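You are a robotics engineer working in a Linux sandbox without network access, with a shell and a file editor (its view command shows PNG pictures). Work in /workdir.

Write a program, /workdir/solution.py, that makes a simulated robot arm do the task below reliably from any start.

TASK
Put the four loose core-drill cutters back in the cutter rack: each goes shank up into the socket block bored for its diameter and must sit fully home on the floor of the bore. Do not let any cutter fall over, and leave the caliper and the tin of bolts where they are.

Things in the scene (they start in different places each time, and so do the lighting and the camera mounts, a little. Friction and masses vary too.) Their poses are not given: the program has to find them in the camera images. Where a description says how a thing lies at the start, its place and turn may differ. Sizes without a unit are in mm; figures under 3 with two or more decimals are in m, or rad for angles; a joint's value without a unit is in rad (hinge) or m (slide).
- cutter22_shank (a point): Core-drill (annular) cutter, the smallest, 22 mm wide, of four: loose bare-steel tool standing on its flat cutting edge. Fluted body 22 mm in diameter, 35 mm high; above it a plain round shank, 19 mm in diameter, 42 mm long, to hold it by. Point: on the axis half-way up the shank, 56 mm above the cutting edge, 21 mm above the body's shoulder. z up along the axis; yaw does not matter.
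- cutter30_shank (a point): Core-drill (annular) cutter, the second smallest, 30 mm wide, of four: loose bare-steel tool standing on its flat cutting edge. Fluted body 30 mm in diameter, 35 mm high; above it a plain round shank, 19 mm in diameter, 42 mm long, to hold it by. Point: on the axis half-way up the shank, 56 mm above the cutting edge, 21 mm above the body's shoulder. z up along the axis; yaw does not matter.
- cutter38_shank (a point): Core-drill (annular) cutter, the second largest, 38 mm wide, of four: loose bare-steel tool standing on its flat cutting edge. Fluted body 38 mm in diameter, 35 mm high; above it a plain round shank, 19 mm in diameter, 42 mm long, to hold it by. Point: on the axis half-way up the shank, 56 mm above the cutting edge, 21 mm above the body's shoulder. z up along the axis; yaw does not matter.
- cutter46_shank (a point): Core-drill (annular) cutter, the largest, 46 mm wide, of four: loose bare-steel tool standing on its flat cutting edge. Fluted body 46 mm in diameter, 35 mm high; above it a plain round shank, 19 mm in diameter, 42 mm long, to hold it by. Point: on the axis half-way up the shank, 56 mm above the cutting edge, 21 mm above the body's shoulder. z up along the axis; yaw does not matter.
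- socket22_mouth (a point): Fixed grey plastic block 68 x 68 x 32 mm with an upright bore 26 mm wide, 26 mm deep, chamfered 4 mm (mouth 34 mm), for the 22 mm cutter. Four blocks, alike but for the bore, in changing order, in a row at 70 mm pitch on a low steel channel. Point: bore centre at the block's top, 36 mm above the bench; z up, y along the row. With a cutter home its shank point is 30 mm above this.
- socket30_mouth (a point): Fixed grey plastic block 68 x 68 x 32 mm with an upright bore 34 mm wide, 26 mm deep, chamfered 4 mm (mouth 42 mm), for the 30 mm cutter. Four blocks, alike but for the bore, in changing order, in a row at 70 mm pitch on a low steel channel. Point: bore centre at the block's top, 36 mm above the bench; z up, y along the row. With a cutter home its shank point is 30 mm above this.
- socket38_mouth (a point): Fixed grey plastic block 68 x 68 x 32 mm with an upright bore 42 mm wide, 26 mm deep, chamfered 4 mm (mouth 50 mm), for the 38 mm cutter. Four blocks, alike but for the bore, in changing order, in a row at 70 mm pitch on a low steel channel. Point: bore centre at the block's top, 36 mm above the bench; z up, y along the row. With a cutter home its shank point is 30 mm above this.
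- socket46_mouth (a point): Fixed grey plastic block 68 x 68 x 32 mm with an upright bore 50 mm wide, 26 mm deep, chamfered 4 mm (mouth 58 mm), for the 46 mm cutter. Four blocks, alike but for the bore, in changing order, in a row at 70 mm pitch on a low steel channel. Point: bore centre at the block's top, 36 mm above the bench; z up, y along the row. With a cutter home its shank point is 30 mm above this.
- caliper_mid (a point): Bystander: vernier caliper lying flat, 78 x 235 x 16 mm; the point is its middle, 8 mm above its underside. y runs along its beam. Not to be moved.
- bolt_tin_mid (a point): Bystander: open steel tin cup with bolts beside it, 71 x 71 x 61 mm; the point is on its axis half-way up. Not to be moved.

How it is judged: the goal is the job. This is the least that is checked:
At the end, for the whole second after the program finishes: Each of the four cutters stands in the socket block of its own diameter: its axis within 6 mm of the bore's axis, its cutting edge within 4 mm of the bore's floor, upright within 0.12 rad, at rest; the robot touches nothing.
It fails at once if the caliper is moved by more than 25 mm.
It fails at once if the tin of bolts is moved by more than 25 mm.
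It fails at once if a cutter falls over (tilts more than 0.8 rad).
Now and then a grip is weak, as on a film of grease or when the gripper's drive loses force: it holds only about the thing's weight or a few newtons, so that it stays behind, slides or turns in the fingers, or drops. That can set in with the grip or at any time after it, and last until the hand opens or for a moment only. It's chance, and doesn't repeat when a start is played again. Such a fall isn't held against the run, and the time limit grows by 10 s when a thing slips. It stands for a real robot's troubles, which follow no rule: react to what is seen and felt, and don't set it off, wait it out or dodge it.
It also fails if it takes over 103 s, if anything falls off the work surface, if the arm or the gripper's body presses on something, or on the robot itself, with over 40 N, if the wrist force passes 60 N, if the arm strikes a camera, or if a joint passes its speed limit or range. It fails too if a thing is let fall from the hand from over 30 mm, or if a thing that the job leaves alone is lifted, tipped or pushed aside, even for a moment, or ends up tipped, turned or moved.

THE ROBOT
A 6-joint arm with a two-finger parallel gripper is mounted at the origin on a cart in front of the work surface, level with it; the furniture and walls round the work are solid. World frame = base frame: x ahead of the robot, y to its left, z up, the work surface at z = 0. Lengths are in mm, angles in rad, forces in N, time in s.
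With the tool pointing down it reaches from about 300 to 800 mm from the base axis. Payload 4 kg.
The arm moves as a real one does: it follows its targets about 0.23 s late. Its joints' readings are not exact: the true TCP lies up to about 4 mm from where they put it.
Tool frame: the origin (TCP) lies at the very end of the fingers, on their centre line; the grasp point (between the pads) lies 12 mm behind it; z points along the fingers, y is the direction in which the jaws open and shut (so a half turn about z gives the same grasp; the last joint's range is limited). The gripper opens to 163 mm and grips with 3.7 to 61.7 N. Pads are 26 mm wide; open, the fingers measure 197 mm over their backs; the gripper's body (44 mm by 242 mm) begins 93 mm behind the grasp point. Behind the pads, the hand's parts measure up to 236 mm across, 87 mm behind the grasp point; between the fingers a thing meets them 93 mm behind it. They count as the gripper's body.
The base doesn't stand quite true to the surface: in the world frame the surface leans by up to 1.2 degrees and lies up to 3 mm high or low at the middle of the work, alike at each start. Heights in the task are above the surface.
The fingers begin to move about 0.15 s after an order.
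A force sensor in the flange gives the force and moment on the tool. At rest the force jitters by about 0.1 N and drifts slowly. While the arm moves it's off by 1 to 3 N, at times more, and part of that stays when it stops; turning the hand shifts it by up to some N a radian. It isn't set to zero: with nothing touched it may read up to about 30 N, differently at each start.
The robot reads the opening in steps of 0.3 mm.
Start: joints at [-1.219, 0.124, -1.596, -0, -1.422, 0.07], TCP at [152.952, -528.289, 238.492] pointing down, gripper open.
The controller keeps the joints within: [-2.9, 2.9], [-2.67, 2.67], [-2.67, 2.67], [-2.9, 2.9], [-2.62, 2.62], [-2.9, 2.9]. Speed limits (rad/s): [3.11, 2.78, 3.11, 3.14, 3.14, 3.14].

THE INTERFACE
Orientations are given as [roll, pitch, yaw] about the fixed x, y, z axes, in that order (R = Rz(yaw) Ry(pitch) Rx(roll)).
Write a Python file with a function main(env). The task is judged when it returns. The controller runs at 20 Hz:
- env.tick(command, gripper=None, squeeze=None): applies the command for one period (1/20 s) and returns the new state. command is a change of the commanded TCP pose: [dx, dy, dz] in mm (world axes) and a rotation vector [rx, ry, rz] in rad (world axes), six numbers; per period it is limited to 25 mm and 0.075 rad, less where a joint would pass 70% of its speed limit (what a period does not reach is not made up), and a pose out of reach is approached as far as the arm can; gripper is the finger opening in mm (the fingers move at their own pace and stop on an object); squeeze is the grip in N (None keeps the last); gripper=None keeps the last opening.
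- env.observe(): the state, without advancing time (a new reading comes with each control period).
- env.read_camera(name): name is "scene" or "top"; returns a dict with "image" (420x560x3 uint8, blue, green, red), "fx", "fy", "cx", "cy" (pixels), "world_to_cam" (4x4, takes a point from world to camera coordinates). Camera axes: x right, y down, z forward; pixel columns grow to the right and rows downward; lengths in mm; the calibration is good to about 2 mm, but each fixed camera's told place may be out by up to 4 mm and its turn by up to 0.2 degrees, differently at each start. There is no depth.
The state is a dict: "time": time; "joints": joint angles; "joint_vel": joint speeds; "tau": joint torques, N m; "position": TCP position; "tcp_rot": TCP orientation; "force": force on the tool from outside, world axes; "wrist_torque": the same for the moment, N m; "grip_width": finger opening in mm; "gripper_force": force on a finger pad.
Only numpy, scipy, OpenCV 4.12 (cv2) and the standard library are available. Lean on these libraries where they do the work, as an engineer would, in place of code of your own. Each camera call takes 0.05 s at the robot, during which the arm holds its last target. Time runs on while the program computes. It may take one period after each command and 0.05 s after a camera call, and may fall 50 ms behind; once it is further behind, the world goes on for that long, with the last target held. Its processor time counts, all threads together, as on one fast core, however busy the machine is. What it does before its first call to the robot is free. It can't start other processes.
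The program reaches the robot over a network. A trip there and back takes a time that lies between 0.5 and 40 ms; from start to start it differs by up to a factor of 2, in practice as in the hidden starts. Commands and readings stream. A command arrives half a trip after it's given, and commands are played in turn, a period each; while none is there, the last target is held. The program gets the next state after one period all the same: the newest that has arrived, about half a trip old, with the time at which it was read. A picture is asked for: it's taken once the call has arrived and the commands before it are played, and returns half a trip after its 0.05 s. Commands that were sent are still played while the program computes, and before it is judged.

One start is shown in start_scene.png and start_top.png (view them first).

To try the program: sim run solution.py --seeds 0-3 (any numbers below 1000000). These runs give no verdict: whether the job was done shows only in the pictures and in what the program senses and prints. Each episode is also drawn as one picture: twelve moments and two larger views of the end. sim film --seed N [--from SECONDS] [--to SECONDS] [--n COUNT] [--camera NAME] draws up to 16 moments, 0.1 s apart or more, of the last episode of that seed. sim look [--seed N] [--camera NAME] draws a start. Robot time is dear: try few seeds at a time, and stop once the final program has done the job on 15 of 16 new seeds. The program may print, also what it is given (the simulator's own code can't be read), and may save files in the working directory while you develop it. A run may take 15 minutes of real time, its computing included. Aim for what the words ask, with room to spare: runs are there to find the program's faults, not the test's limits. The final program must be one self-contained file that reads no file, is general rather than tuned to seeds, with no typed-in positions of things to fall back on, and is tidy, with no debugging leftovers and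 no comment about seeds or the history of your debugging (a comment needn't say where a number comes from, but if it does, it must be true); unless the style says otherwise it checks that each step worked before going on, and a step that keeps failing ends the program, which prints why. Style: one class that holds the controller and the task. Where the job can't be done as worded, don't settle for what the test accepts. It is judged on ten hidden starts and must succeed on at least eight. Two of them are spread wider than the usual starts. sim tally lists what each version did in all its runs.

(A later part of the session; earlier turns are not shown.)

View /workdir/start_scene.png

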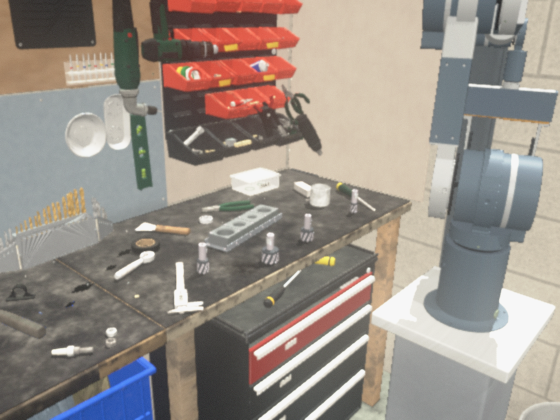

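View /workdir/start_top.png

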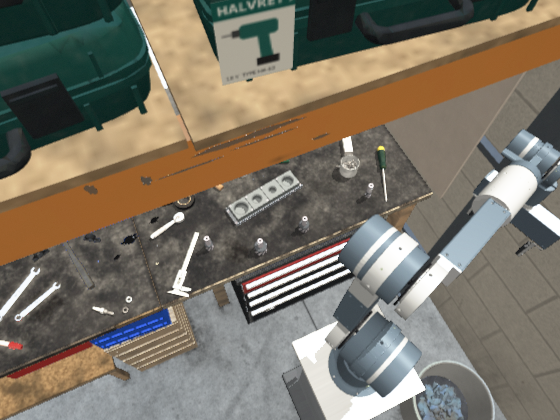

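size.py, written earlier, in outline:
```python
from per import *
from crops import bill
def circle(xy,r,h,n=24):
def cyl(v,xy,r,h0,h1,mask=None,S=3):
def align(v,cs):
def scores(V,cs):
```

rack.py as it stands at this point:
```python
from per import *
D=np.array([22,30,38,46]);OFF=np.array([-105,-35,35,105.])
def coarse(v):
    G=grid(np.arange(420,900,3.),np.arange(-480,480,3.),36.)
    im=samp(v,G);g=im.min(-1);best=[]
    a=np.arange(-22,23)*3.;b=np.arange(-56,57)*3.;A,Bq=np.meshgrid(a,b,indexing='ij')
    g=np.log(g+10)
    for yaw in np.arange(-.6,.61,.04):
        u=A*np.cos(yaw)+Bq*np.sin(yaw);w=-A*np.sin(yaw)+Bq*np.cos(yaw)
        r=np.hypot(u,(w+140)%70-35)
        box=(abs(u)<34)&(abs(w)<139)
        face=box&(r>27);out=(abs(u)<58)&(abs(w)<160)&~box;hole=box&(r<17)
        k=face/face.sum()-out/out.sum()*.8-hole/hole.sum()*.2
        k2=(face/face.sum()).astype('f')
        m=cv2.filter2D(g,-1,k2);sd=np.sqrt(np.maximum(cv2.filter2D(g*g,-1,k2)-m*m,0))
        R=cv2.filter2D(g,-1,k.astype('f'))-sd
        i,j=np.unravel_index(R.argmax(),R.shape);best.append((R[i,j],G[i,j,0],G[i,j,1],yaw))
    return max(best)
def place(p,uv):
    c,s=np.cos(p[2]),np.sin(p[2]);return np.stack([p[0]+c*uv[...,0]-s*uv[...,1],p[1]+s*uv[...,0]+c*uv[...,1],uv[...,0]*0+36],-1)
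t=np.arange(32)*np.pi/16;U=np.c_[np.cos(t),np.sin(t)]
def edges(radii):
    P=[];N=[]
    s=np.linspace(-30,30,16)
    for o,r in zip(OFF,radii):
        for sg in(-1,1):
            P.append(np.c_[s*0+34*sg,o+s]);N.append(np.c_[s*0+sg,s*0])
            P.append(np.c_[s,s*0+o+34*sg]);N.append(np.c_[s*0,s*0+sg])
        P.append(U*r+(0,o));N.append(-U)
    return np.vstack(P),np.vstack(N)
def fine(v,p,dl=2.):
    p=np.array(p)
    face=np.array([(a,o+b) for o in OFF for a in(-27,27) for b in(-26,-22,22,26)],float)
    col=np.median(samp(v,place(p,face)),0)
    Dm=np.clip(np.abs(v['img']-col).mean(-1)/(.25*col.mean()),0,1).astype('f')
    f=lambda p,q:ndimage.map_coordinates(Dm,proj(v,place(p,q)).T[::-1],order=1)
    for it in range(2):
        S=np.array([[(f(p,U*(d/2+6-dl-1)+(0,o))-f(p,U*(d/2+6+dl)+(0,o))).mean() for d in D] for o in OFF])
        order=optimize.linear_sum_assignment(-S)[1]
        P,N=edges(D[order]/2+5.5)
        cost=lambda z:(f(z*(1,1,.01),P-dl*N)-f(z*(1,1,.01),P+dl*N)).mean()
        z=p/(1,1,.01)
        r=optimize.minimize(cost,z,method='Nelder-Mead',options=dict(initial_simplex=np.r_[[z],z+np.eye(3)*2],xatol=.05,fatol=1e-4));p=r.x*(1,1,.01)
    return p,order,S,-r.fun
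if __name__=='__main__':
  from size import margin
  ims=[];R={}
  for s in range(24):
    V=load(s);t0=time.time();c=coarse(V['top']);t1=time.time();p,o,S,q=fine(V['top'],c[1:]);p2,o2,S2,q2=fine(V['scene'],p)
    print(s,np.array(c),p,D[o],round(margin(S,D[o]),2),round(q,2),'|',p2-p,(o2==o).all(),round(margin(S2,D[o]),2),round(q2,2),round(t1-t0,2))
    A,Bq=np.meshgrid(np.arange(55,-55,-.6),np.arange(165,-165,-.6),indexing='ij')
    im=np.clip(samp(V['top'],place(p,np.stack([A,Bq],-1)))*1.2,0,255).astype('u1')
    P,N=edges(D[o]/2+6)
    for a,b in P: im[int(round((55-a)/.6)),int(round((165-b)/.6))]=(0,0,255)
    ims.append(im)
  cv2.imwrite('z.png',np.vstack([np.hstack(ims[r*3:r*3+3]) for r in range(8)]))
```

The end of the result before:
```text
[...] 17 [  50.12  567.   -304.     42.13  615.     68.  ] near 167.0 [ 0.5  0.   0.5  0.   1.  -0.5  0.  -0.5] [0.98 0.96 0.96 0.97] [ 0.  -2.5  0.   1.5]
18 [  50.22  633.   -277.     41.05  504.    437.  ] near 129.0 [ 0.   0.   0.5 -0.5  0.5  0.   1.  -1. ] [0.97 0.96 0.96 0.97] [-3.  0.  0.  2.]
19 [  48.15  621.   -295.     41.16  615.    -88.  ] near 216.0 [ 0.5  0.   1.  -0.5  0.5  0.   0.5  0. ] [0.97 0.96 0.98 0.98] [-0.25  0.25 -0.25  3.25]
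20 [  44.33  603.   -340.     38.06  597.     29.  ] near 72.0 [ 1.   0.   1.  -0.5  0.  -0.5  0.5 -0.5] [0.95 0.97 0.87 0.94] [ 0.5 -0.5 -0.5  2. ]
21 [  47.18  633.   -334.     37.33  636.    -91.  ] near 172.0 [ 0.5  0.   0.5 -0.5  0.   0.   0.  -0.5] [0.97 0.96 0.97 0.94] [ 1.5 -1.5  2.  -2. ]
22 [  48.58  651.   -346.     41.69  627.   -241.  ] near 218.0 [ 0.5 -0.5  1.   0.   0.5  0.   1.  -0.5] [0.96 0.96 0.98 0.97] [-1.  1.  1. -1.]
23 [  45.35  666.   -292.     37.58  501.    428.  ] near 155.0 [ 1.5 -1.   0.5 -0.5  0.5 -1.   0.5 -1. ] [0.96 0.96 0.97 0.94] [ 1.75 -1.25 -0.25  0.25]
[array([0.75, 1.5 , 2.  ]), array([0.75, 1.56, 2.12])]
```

```bash
cd /workdir; cat > solution.py <<'E'
"""Put four core-drill cutters back into the sockets of their rack.

All geometry is in the bench frame (the base frame, tilted onto the work surface), in mm.
"""
import itertools

import cv2
import numpy as np
from scipy import ndimage, optimize
from scipy.spatial.transform import Rotation

# The work surface in the base frame, z = a x + b y + c, measured by touching it with the fingertips.
BENCH_PLANE = (-0.0069, 0.0129, 6.1)
SEARCH_X, SEARCH_Y = (400, 850), (-510, 510)

SIZES = (22, 30, 38, 46)
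SHANK, BODY_TOP, CUTTER_TOP = 19, 35, 77
RACK_TOP, BORE_FLOOR, BLOCK_HALF = 36, 10, 34
BLOCK_OFFSETS = np.array([-105.0, -35.0, 35.0, 105.0])
TIN_RADIUS, TIN_TOP = 35.5, 61

PERIOD = 0.05
FINGER_THICKNESS, PAD_HALF = 17, 13
YAW_RANGE = (-2.0, 1.15)      # keeps the last joint inside its range, at work and when parked
TRAVEL_HEIGHT = 112           # fingertips, above every cutter
GRIP_HEIGHT = 43              # fingertips above the cutting edge when holding a shank
GAUGE_HEIGHT = 24             # fingertips when measuring a body; clears the caliper
CARRY_HEIGHT = 45             # cutting edge; a cutter that slips has only a short way to fall
SHANK_OPENING, WIDE_OPENING = 36, 46
HOLD_FORCE, PINCH_FORCE = 30, 12


class StepFailed(Exception):
    """A step did not work; the message says why."""


class CutterRacker:
    def __init__(self, env):
        self.env = env
        slope_x, slope_y, height = BENCH_PLANE
        self.bench = np.eye(4)
        self.bench[:3, :3] = Rotation.from_rotvec([slope_y, -slope_x, 0]).as_matrix()
        self.bench[2, 3] = height
        self.tilt = Rotation.from_matrix(self.bench[:3, :3])
        self.state = env.observe()
        self.offset = np.zeros(3)     # where the arm reads a point minus where the top camera sees it
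        self.target = self.position()
        self.target_rot = self.rotation()
        self.park_position = self.position()
        self.yaw = self.state["tcp_rot"][2]
        self.views = {}
        self.rack = None              # x, y, yaw
        self.sockets = {}             # size -> xy
        self.cutters = {}             # size -> xy
        self.seated = set()
        self.tin = None

    def log(self, text):
        print(f"[{self.state['time']:5.1f} s] {text}")

    # ------------------------------------------------------------------ arm

    def position(self):
        return self.tilt.inv().apply(self.state["position"] - self.bench[:3, 3]) - self.offset

    def rotation(self):
        return self.tilt.inv() * Rotation.from_euler("xyz", self.state["tcp_rot"])

    def force(self):
        return self.tilt.inv().apply(self.state["force"])

    def step(self, position=None, rotation=None, gripper=None, squeeze=None):
        """One control period towards a new target pose."""
        position = self.target if position is None else np.array(position, float)
        rotation = self.target_rot if rotation is None else rotation
        turn = (rotation * self.target_rot.inv()).as_rotvec()
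        command = np.r_[self.tilt.apply(position - self.target), self.tilt.apply(turn)]
        self.state = self.env.tick(command, gripper, squeeze)
        self.target, self.target_rot = position, rotation

    def wait(self, seconds):
        for _ in range(round(seconds / PERIOD)):
            self.step()

    def move(self, goal, yaw=None, speed=450, gripper=None):
        """Send the target along a straight line, starting and stopping smoothly."""
        start, start_rot = self.target, self.target_rot
        self.yaw = self.yaw if yaw is None else yaw
        turn = (Rotation.from_euler("xyz", [np.pi, 0, self.yaw]) * start_rot.inv()).as_rotvec()
        if np.linalg.norm(turn) > 2:
            was = start_rot.as_euler("xyz")[2]
            turn *= 1 if turn[2] * (self.yaw - was) > 0 else 1 - 2 * np.pi / np.linalg.norm(turn)
        path = np.asarray(goal, float) - start
        cruise = max(np.linalg.norm(path) / speed, np.linalg.norm(turn) / 1.3, 0.1)
        ramp = np.hanning(11 if cruise > 0.3 else 7)[1:-1]
        rate = np.convolve(np.ones(int(np.ceil(cruise / PERIOD))), ramp)
        for share in np.cumsum(rate) / rate.sum():
            self.step(start + share * path, Rotation.from_rotvec(share * turn) * start_rot, gripper)

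    def settle(self, tolerance=0.6):
        """Wait until the arm has caught up with its target."""
        goal = self.target
        for _ in range(2):
            for _ in range(25):
                if np.linalg.norm(self.position() - goal) < tolerance:
                    return
                self.step()
            self.target, self.target_rot = self.position(), self.rotation()
            self.move(goal, speed=100)
        raise StepFailed(f"the arm does not get to {goal.round()}")

    def resting_force(self):
        readings = []
        for _ in range(3):
            self.step()
            readings.append(self.force())
        return np.mean(readings, axis=0)

    def lower(self, height, speed, zero, limit):
        """Go straight down. On contact, stop there and return the force; otherwise return None."""
        while self.position()[2] > height + 0.7:
            self.step([*self.target[:2], max(height, self.target[2] - speed * PERIOD)])
            felt = self.force() - zero
            if np.linalg.norm(felt) > limit:
                self.step([*self.target[:2], self.position()[2] + 0.5])
                return felt
        return None

    def close_fingers(self, squeeze):
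        """Close gently until the fingers stop; return the opening."""
        order, widths = self.state["grip_width"], []
        while len(widths) < 8 or np.ptp(widths[-4:]) > 0.4:
            order = max(order - 2.5, 0)
            self.step(gripper=order, squeeze=squeeze)
            widths.append(self.state["grip_width"])
        self.step(gripper=0)
        return self.state["grip_width"]

    def open_fingers(self, opening):
        for _ in range(30):
            self.step(gripper=opening)
            if self.state["grip_width"] > opening - 3:
                return
        raise StepFailed("the fingers do not open")

    def rise(self):
        self.move([*self.target[:2], max(self.target[2], TRAVEL_HEIGHT)], speed=250)

    def park(self):
        """Take the arm out of the cameras' way."""
        self.rise()
        self.move(self.park_position)
        self.settle(10)

    # --------------------------------------------------------------- images

    def look(self):
        for name in ("top", "scene"):
            shot = self.env.read_camera(name)
            pose = shot["world_to_cam"] @ self.bench
            lens = np.array([[shot["fx"], 0, shot["cx"]], [0, shot["fy"], shot["cy"]], [0, 0, 1]])
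            self.views[name] = {"image": shot["image"].astype(np.float32), "projection": lens @ pose[:3],
                                "eye": np.linalg.inv(pose)[:3, 3]}

    def project(self, camera, points):
        matrix = self.views[camera]["projection"]
        pixels = points @ matrix[:, :3].T + matrix[:, 3]
        return pixels[..., :2] / pixels[..., 2:]

    def sample(self, camera, points, image=None):
        """What a camera sees at an array of 3D points."""
        image = self.views[camera]["image"] if image is None else image
        pixels = self.project(camera, points).astype(np.float32)
        values = cv2.remap(image, pixels.reshape(len(pixels), -1, 2), None, cv2.INTER_LINEAR,
                           borderMode=cv2.BORDER_REPLICATE)
        return values.reshape(points.shape[:-1] + image.shape[2:])

    @staticmethod
    def grid(xs, ys, height):
        return np.stack(np.broadcast_arrays(xs[:, None], ys[None, :], float(height)), axis=-1)

    def bench_grid(self, pitch, height):
        return self.grid(np.arange(*SEARCH_X, pitch), np.arange(*SEARCH_Y, pitch), height)

    @staticmethod
    def arc(centre, radius, height, angles):
        return np.c_[centre[0] + radius * np.cos(angles), centre[1] + radius * np.sin(angles),
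                     np.full(len(angles), height)]

    def bearing(self, camera, xy):
        """Heading in which a camera looks at a point."""
        ray = xy - self.views[camera]["eye"][:2]
        return np.arctan2(ray[1], ray[0])

    @staticmethod
    def turned(angle, xy):
        """Points turned about the origin."""
        return xy @ np.array([[np.cos(angle), np.sin(angle)], [-np.sin(angle), np.cos(angle)]])

    # ----------------------------------------------------------------- rack

    def rack_points(self, pose, local):
        xy = pose[:2] + self.turned(pose[2], local)
        return np.c_[xy, np.full(len(xy), RACK_TOP)]

    def rack_distance(self, xy):
        """Distance of points from the outline of the row of blocks."""
        local = np.abs(self.turned(-self.rack[2], xy - self.rack[:2]))
        return np.linalg.norm(np.maximum(local - (BLOCK_HALF, BLOCK_OFFSETS[-1] + BLOCK_HALF), 0), axis=-1)

    def guess_rack(self):
        """Rough pose: the rack's top is an even, light strip with darker holes and surroundings."""
        points = self.bench_grid(3.0, RACK_TOP)
        light = np.log(self.sample("top", points).min(axis=-1) + 10)
        window = self.grid(np.arange(-40, 41) * 3.0, np.arange(-56, 57) * 3.0, 0)[..., :2]
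        best = (-np.inf, None)
        for yaw in np.arange(-0.72, 0.73, 0.04):
            across, along = np.moveaxis(self.turned(-yaw, window), -1, 0)
            from_bore = np.hypot(across, (along + 140) % 70 - 35)
            strip = (abs(across) < BLOCK_HALF) & (abs(along) < 139)
            around = (abs(across) < 58) & (abs(along) < 160) & ~strip
            face, holes, around = (m.astype(np.float32) / m.sum() for m in
                                   (strip & (from_bore > 27), strip & (from_bore < 17), around))
            mean = cv2.filter2D(light, -1, face)
            spread = np.sqrt(np.maximum(cv2.filter2D(light ** 2, -1, face) - mean ** 2, 0))
            score = mean - spread - cv2.filter2D(light, -1, 0.8 * around + 0.2 * holes)
            if score.max() > best[0]:
                best = (score.max(), np.r_[points.reshape(-1, 3)[score.argmax(), :2], yaw])
        return best[1]

    def find_rack(self):
        """Fit the edges of the blocks' top faces and tell the bores apart."""
        pose = self.guess_rack()
        corners = np.array([(a, o + b) for o in BLOCK_OFFSETS for a in (-27, 27) for b in (-26, -22, 22, 26)])
        colour = np.median(self.sample("top", self.rack_points(pose, corners)), axis=0)
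        off_face = np.minimum(abs(self.views["top"]["image"] - colour).mean(axis=-1) / colour.mean() * 4, 1)

        def contrast(pose, points, normals):
            outer, inner = (self.project("top", self.rack_points(pose, points + d * normals)) for d in (2, -2))
            return (ndimage.map_coordinates(off_face, outer.T[::-1], order=1)
                    - ndimage.map_coordinates(off_face, inner.T[::-1], order=1)).mean()

        circle = self.arc((0, 0), 1, 0, np.arange(32) * np.pi / 16)[:, :2]
        side = np.c_[np.full(16, BLOCK_HALF), np.linspace(-30, 30, 16)]
        square = np.vstack([self.turned(k * np.pi / 2, side) for k in range(4)])
        square_normals = np.repeat(circle[::8], len(side), axis=0)
        mouths = [circle * (size / 2 + 5.5) for size in SIZES]
        scale = np.array([1, 1, 0.01])
        for _ in range(2):
            fits = [[contrast(pose, mouth + (0, o), -circle) for mouth in mouths] for o in BLOCK_OFFSETS]
            order = optimize.linear_sum_assignment(fits, maximize=True)[1]
            points = np.vstack([np.r_[square, mouths[k]] + (0, o) for k, o in zip(order, BLOCK_OFFSETS)])
            normals = np.tile(np.r_[square_normals, -circle], (4, 1))
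            fit = optimize.minimize(lambda d: -contrast(pose + d * scale, points, normals), np.zeros(3),
                                    method="Nelder-Mead",
                                    options={"initial_simplex": 2 * np.eye(4, 3), "xatol": 0.05})
            pose = pose + fit.x * scale
        if -fit.fun < 0.15:
            raise StepFailed("the rack is not to be seen")
        self.rack = pose
        centres = self.rack_points(pose, np.c_[np.zeros(4), BLOCK_OFFSETS])
        self.sockets = {SIZES[k]: centre[:2] for k, centre in zip(order, centres)}

    def find_tin(self):
        """The tin is a round rim in the top view and a tall light patch in the scene view."""
        points = self.bench_grid(3.0, TIN_TOP)
        light = np.minimum(self.sample("top", points).min(axis=-1), 170)
        steps = [ndimage.shift(light, 31 / 3 * ray, order=0, mode="nearest")
                 - ndimage.shift(light, 41 / 3 * ray, order=0, mode="nearest")
                 for ray in self.arc((0, 0), 1, 0, np.arange(16) * np.pi / 8)[:, :2]]
        wall = np.min([cv2.blur(self.sample("scene", points - (0, 0, down)).min(axis=-1), (13, 13))
                       for down in (10, 25, 40, 55)], axis=0)
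        score = np.clip(steps, -20, 20).mean(axis=0) + np.minimum(wall, 150) / 8
        score[self.rack_distance(points[..., :2]) < TIN_RADIUS - 10] = -np.inf
        self.tin = points.reshape(-1, 3)[score.argmax(), :2]
        return score

    # -------------------------------------------------------------- cutters

    @staticmethod
    def ring_template(pitch):
        """The bright, hollow end of a shank as the top camera sees it, and the offsets of its cells."""
        steps = np.arange(-round(14 / pitch), round(14 / pitch) + 1) * pitch
        offsets = np.stack(np.meshgrid(steps, steps, indexing="ij"), axis=-1)
        radius = np.linalg.norm(offsets, axis=-1)
        ring = ((radius > 3.2) & (radius < SHANK / 2)).astype(np.float32)
        return cv2.GaussianBlur(ring, (0, 0), 1.6 / pitch), offsets

    def match_ring(self, near, height, reach):
        """Place and quality of the best shank end within reach of a point."""
        pitch = 0.5
        template, offsets = self.ring_template(pitch)
        radius = np.linalg.norm(offsets, axis=-1)
        behind = self.turned(-self.bearing("top", near), offsets)[..., 0] > -2
        clear_of_shank = (radius < 7) | (behind & (radius < 14))
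        steps = np.arange(-14 - reach, 14 + reach + pitch / 2, pitch)
        patch = self.sample("top", self.grid(near[0] + steps, near[1] + steps, height)).mean(axis=-1)
        score = np.nan_to_num(cv2.matchTemplate(patch, template, cv2.TM_CCOEFF_NORMED,
                                                mask=clear_of_shank.astype(np.float32)), posinf=0)
        xy = near + np.array(np.unravel_index(score.argmax(), score.shape)) * pitch - reach
        return xy, score.max()

    def find_shanks(self):
        """Places of the shank ends at the height of a cutter standing on the bench, best first."""
        points = self.bench_grid(1.5, CUTTER_TOP)
        light = self.sample("top", points).min(axis=-1)
        template, _ = self.ring_template(1.5)
        score = np.pad(cv2.matchTemplate(light, template, cv2.TM_CCOEFF_NORMED), len(template) // 2)
        peaks = (score == ndimage.maximum_filter(score, 15)) & (score > 0.55)
        found = []
        for near, rough in zip(points[peaks][:, :2], score[peaks]):
            xy, fine = self.match_ring(near, CUTTER_TOP, 4)
            rim = self.sample("top", self.arc(xy, 6.3, CUTTER_TOP, np.arange(12) * np.pi / 6)).mean()
            hole = self.sample("top", np.array([[*xy, CUTTER_TOP]])).mean()
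            quality = (rough + fine) / 2 + np.clip(rim - hole, -20, 20) / 200
            if rim > 110 and np.linalg.norm(xy - self.tin) > TIN_RADIUS:
                found.append((quality, xy))
        return sorted(found, key=lambda f: -f[0])

    def size_evidence(self, xy):
        """For each size, the strength of the edge where the body's shoulder would end."""
        flank = np.linspace(0.9, 2.0, 8)
        angles = self.bearing("top", xy) + np.r_[flank, -flank]
        evidence = []
        for size in SIZES:
            inner, outer = (self.sample("top", self.arc(xy, size / 2 + d, BODY_TOP - 2, angles)) for d in (-2, 2))
            shade = (inner - outer).mean(axis=1)
            tint = abs(inner - outer - shade[:, None]).sum(axis=1)
            evidence.append(np.minimum(abs(shade) + 2 * tint, 30).mean())
        return np.array(evidence)

    def survey(self):
        self.look()
        self.find_rack()
        self.find_tin()
        places = [xy for quality, xy in self.find_shanks()[:4] if quality > 0.75]
        if len(places) < 4:
            raise StepFailed(f"only {len(places)} cutters are to be seen")
        evidence = [self.size_evidence(xy) for xy in places]
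        ranks = optimize.linear_sum_assignment(evidence, maximize=True)[1]
        self.cutters = {SIZES[k]: xy for k, xy in zip(ranks, places)}
        for size in SIZES:
            self.log(f"cutter {size} at {self.cutters[size].round(1)}, its socket at {self.sockets[size].round(1)}")

    # ------------------------------------------------------------- planning

    def clearance(self, size, xy, height):
        """Distance from points to everything but this cutter that stands higher than the given height."""
        gaps = [np.linalg.norm(xy - self.tin, axis=-1) - TIN_RADIUS - 4]
        for other, place in self.cutters.items():
            if other != size:
                shoulder = BODY_TOP + BORE_FLOOR * (other in self.seated)
                gaps.append(np.linalg.norm(xy - place, axis=-1) - (other if height < shoulder + 4 else SHANK) / 2)
        if height < RACK_TOP + 4:
            gaps.append(self.rack_distance(xy))
        return np.min(gaps, axis=0)

    def jaw_room(self, size, yaw, opening, height):
        """Clearance of the open fingers round a cutter."""
        outline = [(x, side * (opening / 2 + y)) for x in (-PAD_HALF, 0, PAD_HALF)
                   for y in (0, FINGER_THICKNESS) for side in (-1, 1)]
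        return self.clearance(size, self.cutters[size] + self.turned(yaw, np.array(outline)), height).min()

    def choose_yaw(self, size, opening, height):
        """A yaw that leaves the fingers room and needs little turning."""
        return max(np.linspace(*YAW_RANGE, 37),
                   key=lambda yaw: min(self.jaw_room(size, yaw, opening, height), 18) - 2 * abs(yaw - self.yaw))

    def plan_carry(self, size):
        """Corners of a way round the other things to the socket, and the height to carry at."""
        start, goal = self.cutters[size], self.sockets[size]
        outward = self.turned(self.rack[2], np.array([1.0, 0.0]))
        outward *= np.sign(outward @ (start - goal))
        gate = goal + outward * (BLOCK_HALF + size / 2 + 6)
        vias = self.grid(np.arange(-120, 121, 15.0), np.arange(-240, 241, 15.0), 0)[..., :2].reshape(-1, 2)
        vias = vias + (start + gate) / 2
        routes = np.stack(np.broadcast_arrays(start, vias, gate, goal), axis=1)
        legs = np.diff(routes, axis=1)
        points = routes[:, :-1, None] + np.linspace(0, 1, 25)[:, None] * legs[:, :, None]
        room = self.clearance(size, points, CARRY_HEIGHT + 5).min(axis=(1, 2))
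        cost = np.linalg.norm(legs, axis=-1).sum(axis=1) + 0.01 * np.linalg.norm(vias - (start + gate) / 2, axis=1)
        cost += 20 * np.maximum(42 - room, 0)
        cost += 2 * np.maximum(size / 2 - self.rack_distance(points[:, :2]), 0).max(axis=(1, 2))
        best = cost.argmin()
        if room[best] < 32:
            return [goal], CUTTER_TOP + BORE_FLOOR + 12
        via = vias[best]
        straight = np.linalg.norm(legs[best, :2], axis=-1).sum() < np.linalg.norm(gate - start) + 1.5
        return ([gate, goal] if straight else [via, gate, goal]), CARRY_HEIGHT

    # ------------------------------------------------------------- handling

    def reach(self, xy, yaw, opening, height):
        """Bring the open fingers down round an upright cutter."""
        self.rise() if self.target[2] < TRAVEL_HEIGHT else None
        self.move([*xy, TRAVEL_HEIGHT], yaw, gripper=opening)
        self.move([*xy, CUTTER_TOP + 12], speed=150)
        self.settle(2)
        if self.lower(height, 60, self.force(), 6) is not None:
            raise StepFailed("the fingers met something on the way down")

    def calibrate(self):
        """Centre a cutter under the tool with two crosswise pinches, then see where the camera puts it."""
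        size = max(SIZES, key=lambda s: min(self.clearance(s, self.cutters[s], GRIP_HEIGHT), 56) + s / 4)
        place = self.cutters[size]
        self.reach(place, -np.pi / 2, WIDE_OPENING, GRIP_HEIGHT)
        for yaw in (-np.pi / 2, 0):
            if yaw != self.yaw:
                self.move(self.target, yaw)
                self.wait(0.2)
            width = self.close_fingers(PINCH_FORCE)
            self.open_fingers(WIDE_OPENING)
            if abs(width - SHANK) > 3:
                raise StepFailed(f"pinched {width:.1f} mm instead of a shank")
        self.park()
        self.look()
        seen, quality = self.match_ring(place, CUTTER_TOP, 16)
        if quality < 0.8:
            raise StepFailed("the centred cutter is not to be seen")
        shift = np.r_[place - seen, 0]
        self.offset, self.target = self.offset + shift, self.target - shift
        self.cutters[size] = seen
        self.log(f"arm minus camera: {self.offset[:2].round(1)} (cutter {size}, {quality:.2f})")

    def check_hold(self):
        if abs(self.state["grip_width"] - SHANK) > 3:
            raise StepFailed(f"no shank in the hand, the fingers are {self.state['grip_width']:.1f} mm apart")

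    def pick(self, size):
        self.reach(self.cutters[size], self.choose_yaw(size, SHANK_OPENING, GRIP_HEIGHT), SHANK_OPENING, GRIP_HEIGHT)
        self.close_fingers(HOLD_FORCE)
        self.check_hold()

    def carry(self, size):
        corners, height = self.plan_carry(size)
        self.move([*self.target[:2], height + GRIP_HEIGHT], speed=150)
        for corner in corners:
            self.check_hold()
            self.move([*corner, height + GRIP_HEIGHT], speed=200)
        self.move([*corners[-1], RACK_TOP + 6 + GRIP_HEIGHT], speed=150)
        self.settle()
        self.check_hold()

    def insert(self, size):
        """Lower the cutter to the floor of its bore, giving way to the chamfer."""
        for _ in range(8):
            zero = self.resting_force()
            felt = None
            for height, speed in ((RACK_TOP - 4, 12), (BORE_FLOOR + 6, 30), (BORE_FLOOR - 6, 8)):
                felt = self.lower(height + GRIP_HEIGHT, speed, zero, 3.5)
                if felt is not None:
                    break
            edge = self.position()[2] - GRIP_HEIGHT
            self.check_hold()
            self.log(f"cutter {size} stops at {edge:.1f} mm, force {felt}")
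            if edge < BORE_FLOOR + 4:
                return
            self.move(self.target + (0, 0, 3))
            self.move(self.target + np.r_[2 * felt[:2] / np.linalg.norm(felt[:2]), 0])
            self.settle()
        raise StepFailed(f"cutter {size} does not go into its bore")

    def run(self):
        self.wait(0.3)
        self.target, self.target_rot = self.position(), self.rotation()
        self.survey()
        self.calibrate()
        for size in SIZES:
            try:
                self.pick(size)
                self.carry(size)
                self.insert(size)
                self.cutters[size] = self.sockets[size]
                self.seated.add(size)
            except StepFailed as reason:
                self.log(str(reason))
            self.open_fingers(SHANK_OPENING)
        self.park()
        self.look()
        for size in SIZES:
            seen, quality = self.match_ring(self.sockets[size], CUTTER_TOP + BORE_FLOOR, 10)
            self.log(f"cutter {size}: {seen - self.sockets[size]} {quality:.2f}")


def main(env):
    racker = CutterRacker(env)
    try:
        racker.run()
    except StepFailed as reason:
        racker.log(f"stopped: {reason}")
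E
cat > off.py <<'E'
import pickle,numpy as np,glob,time,sys
from scipy import ndimage
import solution
np.set_printoptions(precision=2,suppress=True,linewidth=170)
class Env:
    def __init__(s,f): s.d=pickle.load(open(f,'rb'))
    def observe(s): return s.d['state']
    def read_camera(s,n): return s.d[n][0]
if __name__=='__main__':
  from size import L
  for i,f in enumerate(sorted(glob.glob('data/s*'))):
    r=solution.CutterRacker(Env(f));r.log=lambda t:0;t=time.process_time();r.survey();t=time.process_time()-t
    sc=r.find_tin();pk=np.sort(sc[(sc==ndimage.maximum_filter(sc,25))])[::-1][:2]
    lab=sorted(r.cutters,key=lambda k:-r.cutters[k][1])
    print(i,round(t,2),lab==L[i] if i<24 else lab,r.rack,r.tin,pk,np.array([q for q,_ in r.find_shanks()[:6]]),[(len(p[0]),p[1]) for p in map(r.plan_carry,solution.SIZES)])
E
python3 off.py
```

```text
0 0.59 True [ 696.76 -120.96   -0.19] [ 631. -348.] [35.75 35.36] [1.06 1.04 1.03 1.01 0.7  0.68] [(2, 45), (3, 45), (2, 45), (2, 45)]
1 0.57 True [644.59  67.51   0.18] [ 628. -327.] [38.61 31.71] [1.04 1.04 1.04 1.03 0.68 0.67] [(2, 45), (2, 45), (2, 45), (3, 45)]
2 0.57 True [ 633.35 -104.3    -0.16] [ 628. -333.] [36.25 36.25] [1.04 1.01 0.99 0.96 0.71 0.71] [(3, 45), (3, 45), (3, 45), (3, 45)]
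3 0.58 True [670.81  -1.93   0.03] [ 604. -327.] [38.75 38.75] [1.04 1.04 1.03 1.02 0.73 0.69] [(2, 45), (2, 45), (2, 45), (3, 45)]
4 0.62 True [667.76 -15.57  -0.17] [ 472. -312.] [37.24 32.6 ] [1.05 1.03 1.01 1.   0.73 0.71] [(2, 45), (3, 45), (1, 99), (3, 45)]
5 0.59 True [656.79  38.71  -0.09] [ 613. -300.] [35.95 30.69] [1.07 1.06 1.05 1.05 0.84 0.77] [(3, 45), (2, 45), (2, 45), (2, 45)]
6 0.57 True [699.57 -45.43  -0.05] [ 670. -291.] [38.75 38.75] [1.06 1.05 1.03 1.01 0.69 0.67] [(2, 45), (1, 99), (1, 99), (3, 45)]
7 0.55 True [675.96  90.33  -0.11] [ 658. -306.] [38.56 31.97] [1.06 1.05 1.05 1.04 0.68 0.65] [(2, 45), (2, 45), (2, 45), (2, 45)]
8 0.6 True [684.36 113.94   0.11] [ 592. -303.] [38.75 38.75] [1.06 1.04 1.03 1.02 0.73 0.73] [(2, 45), (3, 45), (2, 45), (2, 45)]
9 0.62 True [625.78   9.52   0.11] [ 631. -306.] [38.21 31.91] [1.05 1.05 1.05 1.05 0.74 0.71] [(3, 45), (2, 45), (2, 45), (3, 45)]
10 0.58 True [658.74 -13.73  -0.14] [ 631. -351.] [34.57 29.55] [1.04 1.03 1.02 1.01 0.69 0.66] [(2, 45), (2, 45), (2, 45), (3, 45)]
11 0.57 True [654.42 -30.04  -0.19] [ 661. -261.] [37.14 29.27] [1.04 1.03 1.02 0.95 0.73 0.71] [(2, 45), (2, 45), (2, 45), (3, 45)]
12 0.56 True [617.11  74.98  -0.13] [ 592. -315.] [38.75 38.75] [1.05 1.05 1.05 1.03 0.77 0.72] [(2, 45), (2, 45), (2, 45), (3, 45)]
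13 0.59 True [651.15 -73.74  -0.1 ] [ 643. -366.] [38.75 38.75] [1.05 1.05 1.04 1.03 0.71 0.71] [(2, 45), (2, 45), (2, 45), (2, 45)]
14 0.6 True [ 657.8  -134.1     0.15] [ 598. -348.] [37.42 30.76] [1.03 1.03 1.03 1.02 0.8  0.71] [(3, 45), (2, 45), (2, 45), (2, 45)]
15 0.58 True [654.09  43.9   -0.18] [ 619. -339.] [38.75 38.75] [1.05 1.05 1.05 1.04 0.82 0.77] [(2, 45), (2, 45), (2, 45), (2, 45)]
16 0.58 True [683.52  72.39  -0.06] [ 595. -300.] [38.75 38.75] [1.05 1.05 1.05 1.03 0.75 0.73] [(2, 45), (2, 45), (2, 45), (2, 45)]
17 0.56 True [643.74 -59.24  -0.05] [ 568. -303.] [38.75 31.58] [1.05 1.04 1.03 1.01 0.67 0.67] [(3, 45), (2, 45), (2, 45), (2, 45)]
18 0.55 True [691.85 -51.58  -0.17] [ 634. -276.] [38.75 38.75] [1.05 1.03 1.02 1.02 0.71 0.66] [(2, 45), (3, 45), (2, 45), (2, 45)]
19 0.55 True [646.67  12.92  -0.17] [ 625. -297.] [38.3  30.23] [1.05 1.05 1.05 1.03 0.66 0.65] [(2, 45), (2, 45), (2, 45), (2, 45)]
20 0.57 True [605.62 -84.43   0.01] [ 625. -366.] [35.29 28.53] [1.01 1.   0.97 0.93 0.72 0.7 ] [(3, 45), (3, 45), (2, 45), (2, 45)]
21 0.57 True [664.6   10.07  -0.17] [ 634. -336.] [37.96 30.62] [1.06 1.06 1.04 1.04 0.7  0.7 ] [(2, 45), (2, 45), (2, 45), (3, 45)]
22 0.57 True [ 630.93 -139.88    0.06] [ 652. -345.] [38.06 32.37] [1.06 1.05 1.03 1.03 0.72 0.71] [(2, 45), (2, 45), (2, 45), (3, 45)]
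23 0.56 True [696.4  -94.9   -0.16] [ 664. -291.] [35.59 31.71] [0.99 0.98 0.97 0.96 0.7  0.69] [(2, 45), (2, 45), (2, 45), (2, 45)]
```

```bash
cd /workdir; mkdir -p logs; cat > wrap.txt <<'E'


_main = main
class _Rec:
    def __init__(s, env): s.env = env; s.log = []; s.pics = []; s.t = 0
    def observe(s): return s.env.observe()
    def tick(s, c, g=None, q=None):
        st = s.env.tick(c, g, q); s.log.append(dict(st, cmd=np.array(c), g=g)); s.t = st['time']; return st
    def read_camera(s, n):
        c = s.env.read_camera(n); s.pics.append((s.t, n, c, s.log[-1] if s.log else None)); return c
def main(env):
    import pickle
    np.set_printoptions(precision=1, suppress=True)
    r = _Rec(env); k = '%d' % abs(env.observe()['force'][0] * 1e5); print('file', k)
    try: _main(r)
    finally: pickle.dump((r.log, r.pics), open('logs/k%s.pkl' % k, 'wb'))
E
cat > dev.sh <<'E'
#!/bin/bash
cd /workdir; cat ${2:-solution.py} wrap.txt > dev.py; sim run dev.py --seeds $1 > last.log; cat last.log >> all.log; cat last.log
python3 - <<'P'
import re,os
for s,k in re.findall(r'^seed (\d+): .*?file (\d+)',open('/workdir/last.log').read(),re.S|re.M):
    if os.path.exists(f'/workdir/logs/k{k}.pkl'): os.rename(f'/workdir/logs/k{k}.pkl',f'/workdir/logs/s{s}.pkl')
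P
E
chmod +x dev.sh; time ./dev.sh 0-2
```

```text
seed 0: stopped at 103.01 s: out of time (103.01 s, 0.57 s of it while the program computed)
  peaks (forces smoothed over 0.04 s; joint_speed as a share of its limit): {'wrist_N': 1.23, 'joint_speed': 0.34}
  printed:
    file 343472
    [  0.3 s] cutter 22 at [537.  -87.5], its socket at [703.5 -86.6]
    [  0.3 s] cutter 30 at [498. 258.], its socket at [717.  -17.9]
    [  0.3 s] cutter 38 at [528.5 174.5], its socket at [ 690.  -155.3]
    [  0.3 s] cutter 46 at [ 501.5 -282.5], its socket at [ 676.5 -224. ]
seed 1: stopped at 103.01 s: out of time (103.01 s, 0.6 s of it while the program computed)
  peaks (forces smoothed over 0.04 s; joint_speed as a share of its limit): {'wrist_N': 1.27, 'joint_speed': 0.37}
  printed:
    file 75177
    [  0.3 s] cutter 22 at [ 489.  -177.5], its socket at [663.1 -35.9]
    [  0.3 s] cutter 30 at [495.5 237.5], its socket at [638.4 101.9]
    [  0.3 s] cutter 38 at [490.5  55. ], its socket at [650.8  33. ]
    [  0.3 s] cutter 46 at [492.5 -76.5], its socket at [626.1 170.8]
seed 2: stopped at 103.01 s: out of time (103.01 s, 0.61 s of it while the program computed)
  peaks (forces smoothed over 0.04 s; joint_speed as a share of its limit): {'wrist_N': 1.27, 'joint_speed': 0.37}
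  printed:
    file 26166
    [  0.3 s] cutter 22 at [551.5 -90. ], its socket at [ 627.7 -138.8]
    [  0.3 s] cutter 30 at [ 524. -140.], its socket at [639.  -69.7]
    [  0.3 s] cutter 38 at [529.  305.5], its socket at [650.4  -0.7]
    [  0.3 s] cutter 46 at [563.5  81.5], its socket at [ 616.3 -207.9]
seed 0 drawn, picture: /workdir/pics/film_30_0.png
seed 1 drawn, picture: /workdir/pics/film_30_1.png
seed 2 drawn, picture: /workdir/pics/film_30_2.png
3 run

real	0m42.887s
user	0m0.044s
sys	0m0.015s
```

```bash
cd /workdir; ls logs; python3 - <<'E'
import pickle,numpy as np,glob
np.set_printoptions(precision=3,suppress=True,linewidth=150)
log,pics=pickle.load(open('/workdir/probe.pkl','rb'))
for f in glob.glob('logs/*')[:1]:
    log,pics=pickle.load(open(f,'rb'));c=np.array([152.952, -528.289, 238.492])
    for i,l in enumerate(log[:130]):
        c=c+l['cmd'][:3]
        if i<10 or i%5==0: print(round(l['time'],2),c,l['position']-c,l['tcp_rot'],l['grip_width'])
E
```

```text
s0.pkl
s1.pkl
s2.pkl
0.04 [ 152.952 -528.289  238.492] [-0.16   0.483 -0.82 ] [ 3.142  0.002 -1.289] 163.27999999999997
0.09 [ 152.952 -528.289  238.492] [-0.16   0.483 -0.819] [ 3.142  0.002 -1.289] 163.27999999999997
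0.14 [ 152.952 -528.289  238.492] [-0.16   0.482 -0.819] [ 3.142  0.002 -1.289] 163.27999999999997
0.19 [ 152.952 -528.289  238.492] [-0.159  0.482 -0.818] [ 3.142  0.002 -1.289] 163.27999999999997
0.24 [ 152.952 -528.289  238.492] [-0.158  0.483 -0.819] [ 3.142  0.002 -1.289] 163.27999999999997
0.29 [ 152.952 -528.289  238.492] [-0.161  0.482 -0.82 ] [ 3.142  0.002 -1.289] 163.27999999999997
1.07 [ 153.202 -527.959  238.401] [-0.4    0.124 -0.458] [ 3.142  0.001 -1.289] 163.27999999999997
1.12 [ 154.357 -526.432  237.98 ] [-1.553 -1.402 -0.037] [ 3.142  0.001 -1.289] 163.27999999999997
1.17 [ 157.226 -522.641  236.936] [-4.422 -5.197  1.069] [ 3.142  0.001 -1.289] 163.27999999999997
1.22 [ 162.464 -515.72   235.029] [ -9.609 -12.111   3.303] [-3.142  0.    -1.291] 161.082
1.27 [ 170.321 -505.338  232.168] [-16.829 -21.686   6.365] [-3.142  0.    -1.293] 153.85999999999999
1.52 [ 231.521 -424.468  209.884] [-51.515 -69.368  18.774] [ 3.141  0.002 -1.318] 106.13199999999999
1.77 [ 296.996 -337.951  186.044] [-59.038 -82.414  23.725] [ 3.141  0.002 -1.362] 56.833999999999996
2.02 [ 362.47  -251.433  162.203] [-60.028 -85.518  24.455] [ 3.139  0.003 -1.413] 46.157999999999994
2.27 [ 427.944 -164.916  138.363] [-60.116 -87.389  25.85 ] [ 3.141  0.002 -1.466] 45.843999999999994
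2.52 [483.907 -90.968 117.986] [-54.26  -75.254  20.336] [ 3.135  0.007 -1.518] 45.843999999999994
2.77 [493.415 -78.392 114.044] [-17.528 -23.45    5.999] [ 3.131  0.009 -1.552] 45.843999999999994
3.02 [493.277 -78.133  93.921] [-3.246 -4.738 18.139] [ 3.136  0.01  -1.567] 45.843999999999994
3.27 [493.26  -78.102  91.525] [ 0.86  -1.548  6.33 ] [ 3.137  0.011 -1.571] 45.843999999999994
3.52 [493.26  -78.102  91.525] [ 0.244 -0.409  1.39 ] [ 3.136  0.011 -1.571] 45.843999999999994
3.77 [493.219 -78.024  85.526] [ 0.321 -0.183  6.38 ] [ 3.136  0.011 -1.571] 45.843999999999994
4.02 [493.115 -77.831  70.528] [ 0.322 -0.199 13.057] [ 3.135  0.011 -1.571] 45.843999999999994
4.27 [493.012 -77.637  55.529] [-0.018 -0.176 13.781] [ 3.134  0.011 -1.571] 45.843999999999994
4.52 [492.943 -77.508  45.53 ] [ 0.043 -0.116  9.263] [ 3.134  0.011 -1.571] 45.843999999999994
4.77 [492.943 -77.508  45.53 ] [-0.218 -0.006  1.434] [ 3.134  0.011 -1.571] 45.843999999999994
5.02 [492.943 -77.508  45.53 ] [ 0.242 -0.022  0.631] [ 3.135  0.011 -1.571] 45.843999999999994
5.27 [492.943 -77.508  45.53 ] [ 0.06  -0.005  0.13 ] [ 3.135  0.011 -1.571] 45.843999999999994
5.52 [492.943 -77.508  45.53 ] [ 0.026 -0.002  0.042] [ 3.135  0.011 -1.571] 45.843999999999994
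5.77 [492.943 -77.508  45.53 ] [ 0.007 -0.001  0.01 ] [ 3.135  0.011 -1.571] 45.843999999999994
6.02 [492.943 -77.508  45.53 ] [0.004 0.    0.005] [ 3.135  0.011 -1.571] 45.843999999999994
6.27 [492.943 -77.508  45.53 ] [0.001 0.    0.001] [ 3.135  0.011 -1.571] 45.843999999999994
6.52 [492.943 -77.508  45.53 ] [0.    0.001 0.001] [ 3.135  0.011 -1.571] 45.843999999999994
6.77 [492.943 -77.508  45.53 ] [-0.     0.001 -0.   ] [ 3.135  0.011 -1.571] 45.843999999999994
7.02 [492.943 -77.508  45.53 ] [ 0.001 -0.001  0.002] [ 3.135  0.011 -1.571] 45.843999999999994
```

```bash
cd /workdir; python3 - <<'E'
s=open('solution.py').read()
a=s.index('    def settle(');b=s.index('    def resting_force')
s=s[:a]+'''    def settle(self, tolerance=0.7):
        """Wait until the arm has caught up with its target; if it comes to rest short of it, make that up."""
        goal = self.target
        for _ in range(2):
            for _ in range(24):
                if np.linalg.norm(self.position() - goal) < tolerance:
                    return
                self.step()
            self.target, self.target_rot = self.position(), self.rotation()
            self.move(goal, speed=100)
        raise StepFailed(f"the arm does not get to {goal.round()}")

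'''+s[b:]
a=s.index('        while self.position()[2] > height + 0.7:');b=s.index('            felt = self.force() - zero')
s=s[:a]+'''        for _ in range(int((self.target[2] - height) / speed / PERIOD) + 20):
            if self.position()[2] < height + 1:
                break
            self.step([*self.target[:2], max(height, self.target[2] - speed * PERIOD)])
'''+s[b:]
s=s.replace('''        self.wait(0.3)
        self.target, self.target_rot = self.position(), self.rotation()
''','')
s=s.replace('''        self.reach(place, -np.pi / 2, WIDE_OPENING, GRIP_HEIGHT)
''','''        self.move([*place, TRAVEL_HEIGHT], -np.pi / 2, gripper=WIDE_OPENING)
        self.settle(0.15)
        self.reach(place, -np.pi / 2, WIDE_OPENING, GRIP_HEIGHT)
''')
open('solution.py','w').write(s)
E
./dev.sh 0
```

```text
seed 0: ran (6.42 s, 0.58 s of it while the program computed)
  peaks (forces smoothed over 0.04 s; joint_speed as a share of its limit): {'wrist_N': 1.23, 'joint_speed': 0.34}
  printed:
    file 343472
    [  0.0 s] cutter 22 at [537.  -87.5], its socket at [703.5 -86.6]
    [  0.0 s] cutter 30 at [498. 258.], its socket at [717.  -17.9]
    [  0.0 s] cutter 38 at [529.  174.5], its socket at [ 690.  -155.3]
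    [  0.0 s] cutter 46 at [ 501.5 -282.5], its socket at [ 676.6 -224. ]
    [  5.1 s] stopped: the arm does not get to [ 501. -282.  112.]
seed 0 drawn, picture: /workdir/pics/film_31_0.png
1 run
```

```bash
cd /workdir; python3 - <<'E'
import pickle,numpy as np,glob
np.set_printoptions(precision=3,suppress=True,linewidth=150)
log,pics=pickle.load(open('logs/s0.pkl','rb'));c=np.array([152.952, -528.289, 238.492])
for i,l in enumerate(log):
    c=c+l['cmd'][:3]
    if i>20 and i%2==0: print(round(l['time'],2),c,l['position']-c,l['tcp_rot'],l['joint_vel'][:3])
E
```

```text
1.86 [ 479.232 -300.556  120.203] [-79.836 -58.042  29.63 ] [ 3.135  0.007 -1.489] [0.736 0.381 0.15 ]
1.96 [ 496.705 -288.36   113.869] [-64.406 -47.023  23.732] [ 3.134  0.008 -1.514] [0.646 0.416 0.241]
2.06 [ 502.074 -284.613  111.922] [-41.864 -30.745  15.249] [ 3.133  0.01  -1.534] [0.483 0.359 0.225]
2.16 [ 502.408 -284.38   111.801] [-23.243 -16.341   7.516] [ 3.131  0.011 -1.548] [0.294 0.231 0.149]
2.26 [ 502.408 -284.38   111.801] [-12.661  -7.757   3.143] [ 3.131  0.011 -1.558] [0.148 0.113 0.082]
2.36 [ 502.408 -284.38   111.801] [-6.828 -3.872  1.822] [ 3.132  0.011 -1.564] [0.064 0.049 0.054]
2.46 [ 502.408 -284.38   111.801] [-3.563 -2.439  1.724] [ 3.135  0.01  -1.568] [0.03  0.028 0.032]
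2.56 [ 502.408 -284.38   111.801] [-1.924 -1.659  1.403] [ 3.135  0.01  -1.57 ] [0.019 0.021 0.016]
2.66 [ 502.408 -284.38   111.801] [-1.168 -1.054  0.828] [ 3.135  0.011 -1.571] [0.012 0.015 0.007]
2.76 [ 502.408 -284.38   111.801] [-0.74  -0.626  0.396] [ 3.135  0.011 -1.571] [0.008 0.01  0.005]
2.86 [ 502.408 -284.38   111.801] [-0.438 -0.365  0.203] [ 3.135  0.011 -1.571] [0.005 0.004 0.005]
2.96 [ 502.408 -284.38   111.801] [-0.234 -0.21   0.137] [ 3.135  0.011 -1.571] [0.002 0.003 0.003]
3.06 [ 502.408 -284.38   111.801] [-0.124 -0.115  0.095] [ 3.135  0.011 -1.571] [0.001 0.002 0.   ]
3.16 [ 502.408 -284.38   111.801] [-0.07  -0.058  0.055] [ 3.135  0.011 -1.571] [-0.     0.001  0.001]
3.26 [ 502.408 -284.38   111.801] [-0.04  -0.03   0.028] [ 3.135  0.011 -1.571] [-0.     0.001  0.001]
3.36 [ 502.403 -284.359  111.766] [-0.017 -0.036  0.051] [ 3.135  0.011 -1.571] [0.001 0.001 0.001]
3.46 [ 502.343 -284.129  111.382] [ 0.057 -0.248  0.417] [ 3.135  0.011 -1.571] [-0.001  0.001 -0.001]
3.56 [ 502.283 -283.9    110.998] [ 0.168 -0.413  0.735] [ 3.135  0.012 -1.571] [ 0.     0.002 -0.   ]
3.66 [ 502.278 -283.879  110.963] [ 0.256 -0.315  0.62 ] [ 3.135  0.012 -1.571] [-0.001  0.002 -0.   ]
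3.76 [ 502.278 -283.879  110.963] [ 0.313 -0.214  0.471] [ 3.135  0.012 -1.571] [0.    0.003 0.002]
3.86 [ 502.278 -283.879  110.963] [ 0.35  -0.158  0.394] [ 3.135  0.012 -1.571] [ 0. -0. -0.]
3.96 [ 502.278 -283.879  110.963] [ 0.374 -0.129  0.373] [ 3.135  0.013 -1.571] [-0.001 -0.    -0.   ]
4.06 [ 502.278 -283.879  110.963] [ 0.391 -0.117  0.371] [ 3.135  0.013 -1.571] [ 0.    -0.001  0.001]
4.16 [ 502.278 -283.879  110.963] [ 0.398 -0.111  0.371] [ 3.135  0.013 -1.571] [ 0. -0.  0.]
4.26 [ 502.278 -283.879  110.963] [ 0.401 -0.109  0.37 ] [ 3.135  0.013 -1.571] [-0.    -0.001  0.001]
4.36 [ 502.278 -283.879  110.963] [ 0.404 -0.106  0.37 ] [ 3.135  0.013 -1.571] [-0.     0.001 -0.001]
4.46 [ 502.278 -283.879  110.963] [ 0.404 -0.104  0.369] [ 3.135  0.013 -1.571] [-0.001  0.     0.001]
4.56 [ 502.278 -283.879  110.963] [ 0.406 -0.105  0.37 ] [ 3.135  0.013 -1.571] [ 0.  0. -0.]
4.66 [ 502.278 -283.879  110.963] [ 0.405 -0.107  0.37 ] [ 3.135  0.013 -1.571] [ 0.    -0.001  0.002]
4.76 [ 502.278 -283.879  110.963] [ 0.404 -0.105  0.368] [ 3.135  0.013 -1.571] [ 0.001  0.    -0.001]
4.86 [ 502.259 -283.875  110.949] [ 0.423 -0.11   0.384] [ 3.135  0.013 -1.571] [-0.     0.001  0.001]
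4.96 [ 502.06  -283.837  110.789] [ 0.624 -0.146  0.545] [ 3.135  0.013 -1.571] [ 0.001  0.    -0.001]
5.06 [ 501.86  -283.798  110.629] [ 0.822 -0.186  0.704] [ 3.135  0.013 -1.571] [0.    0.001 0.003]
```

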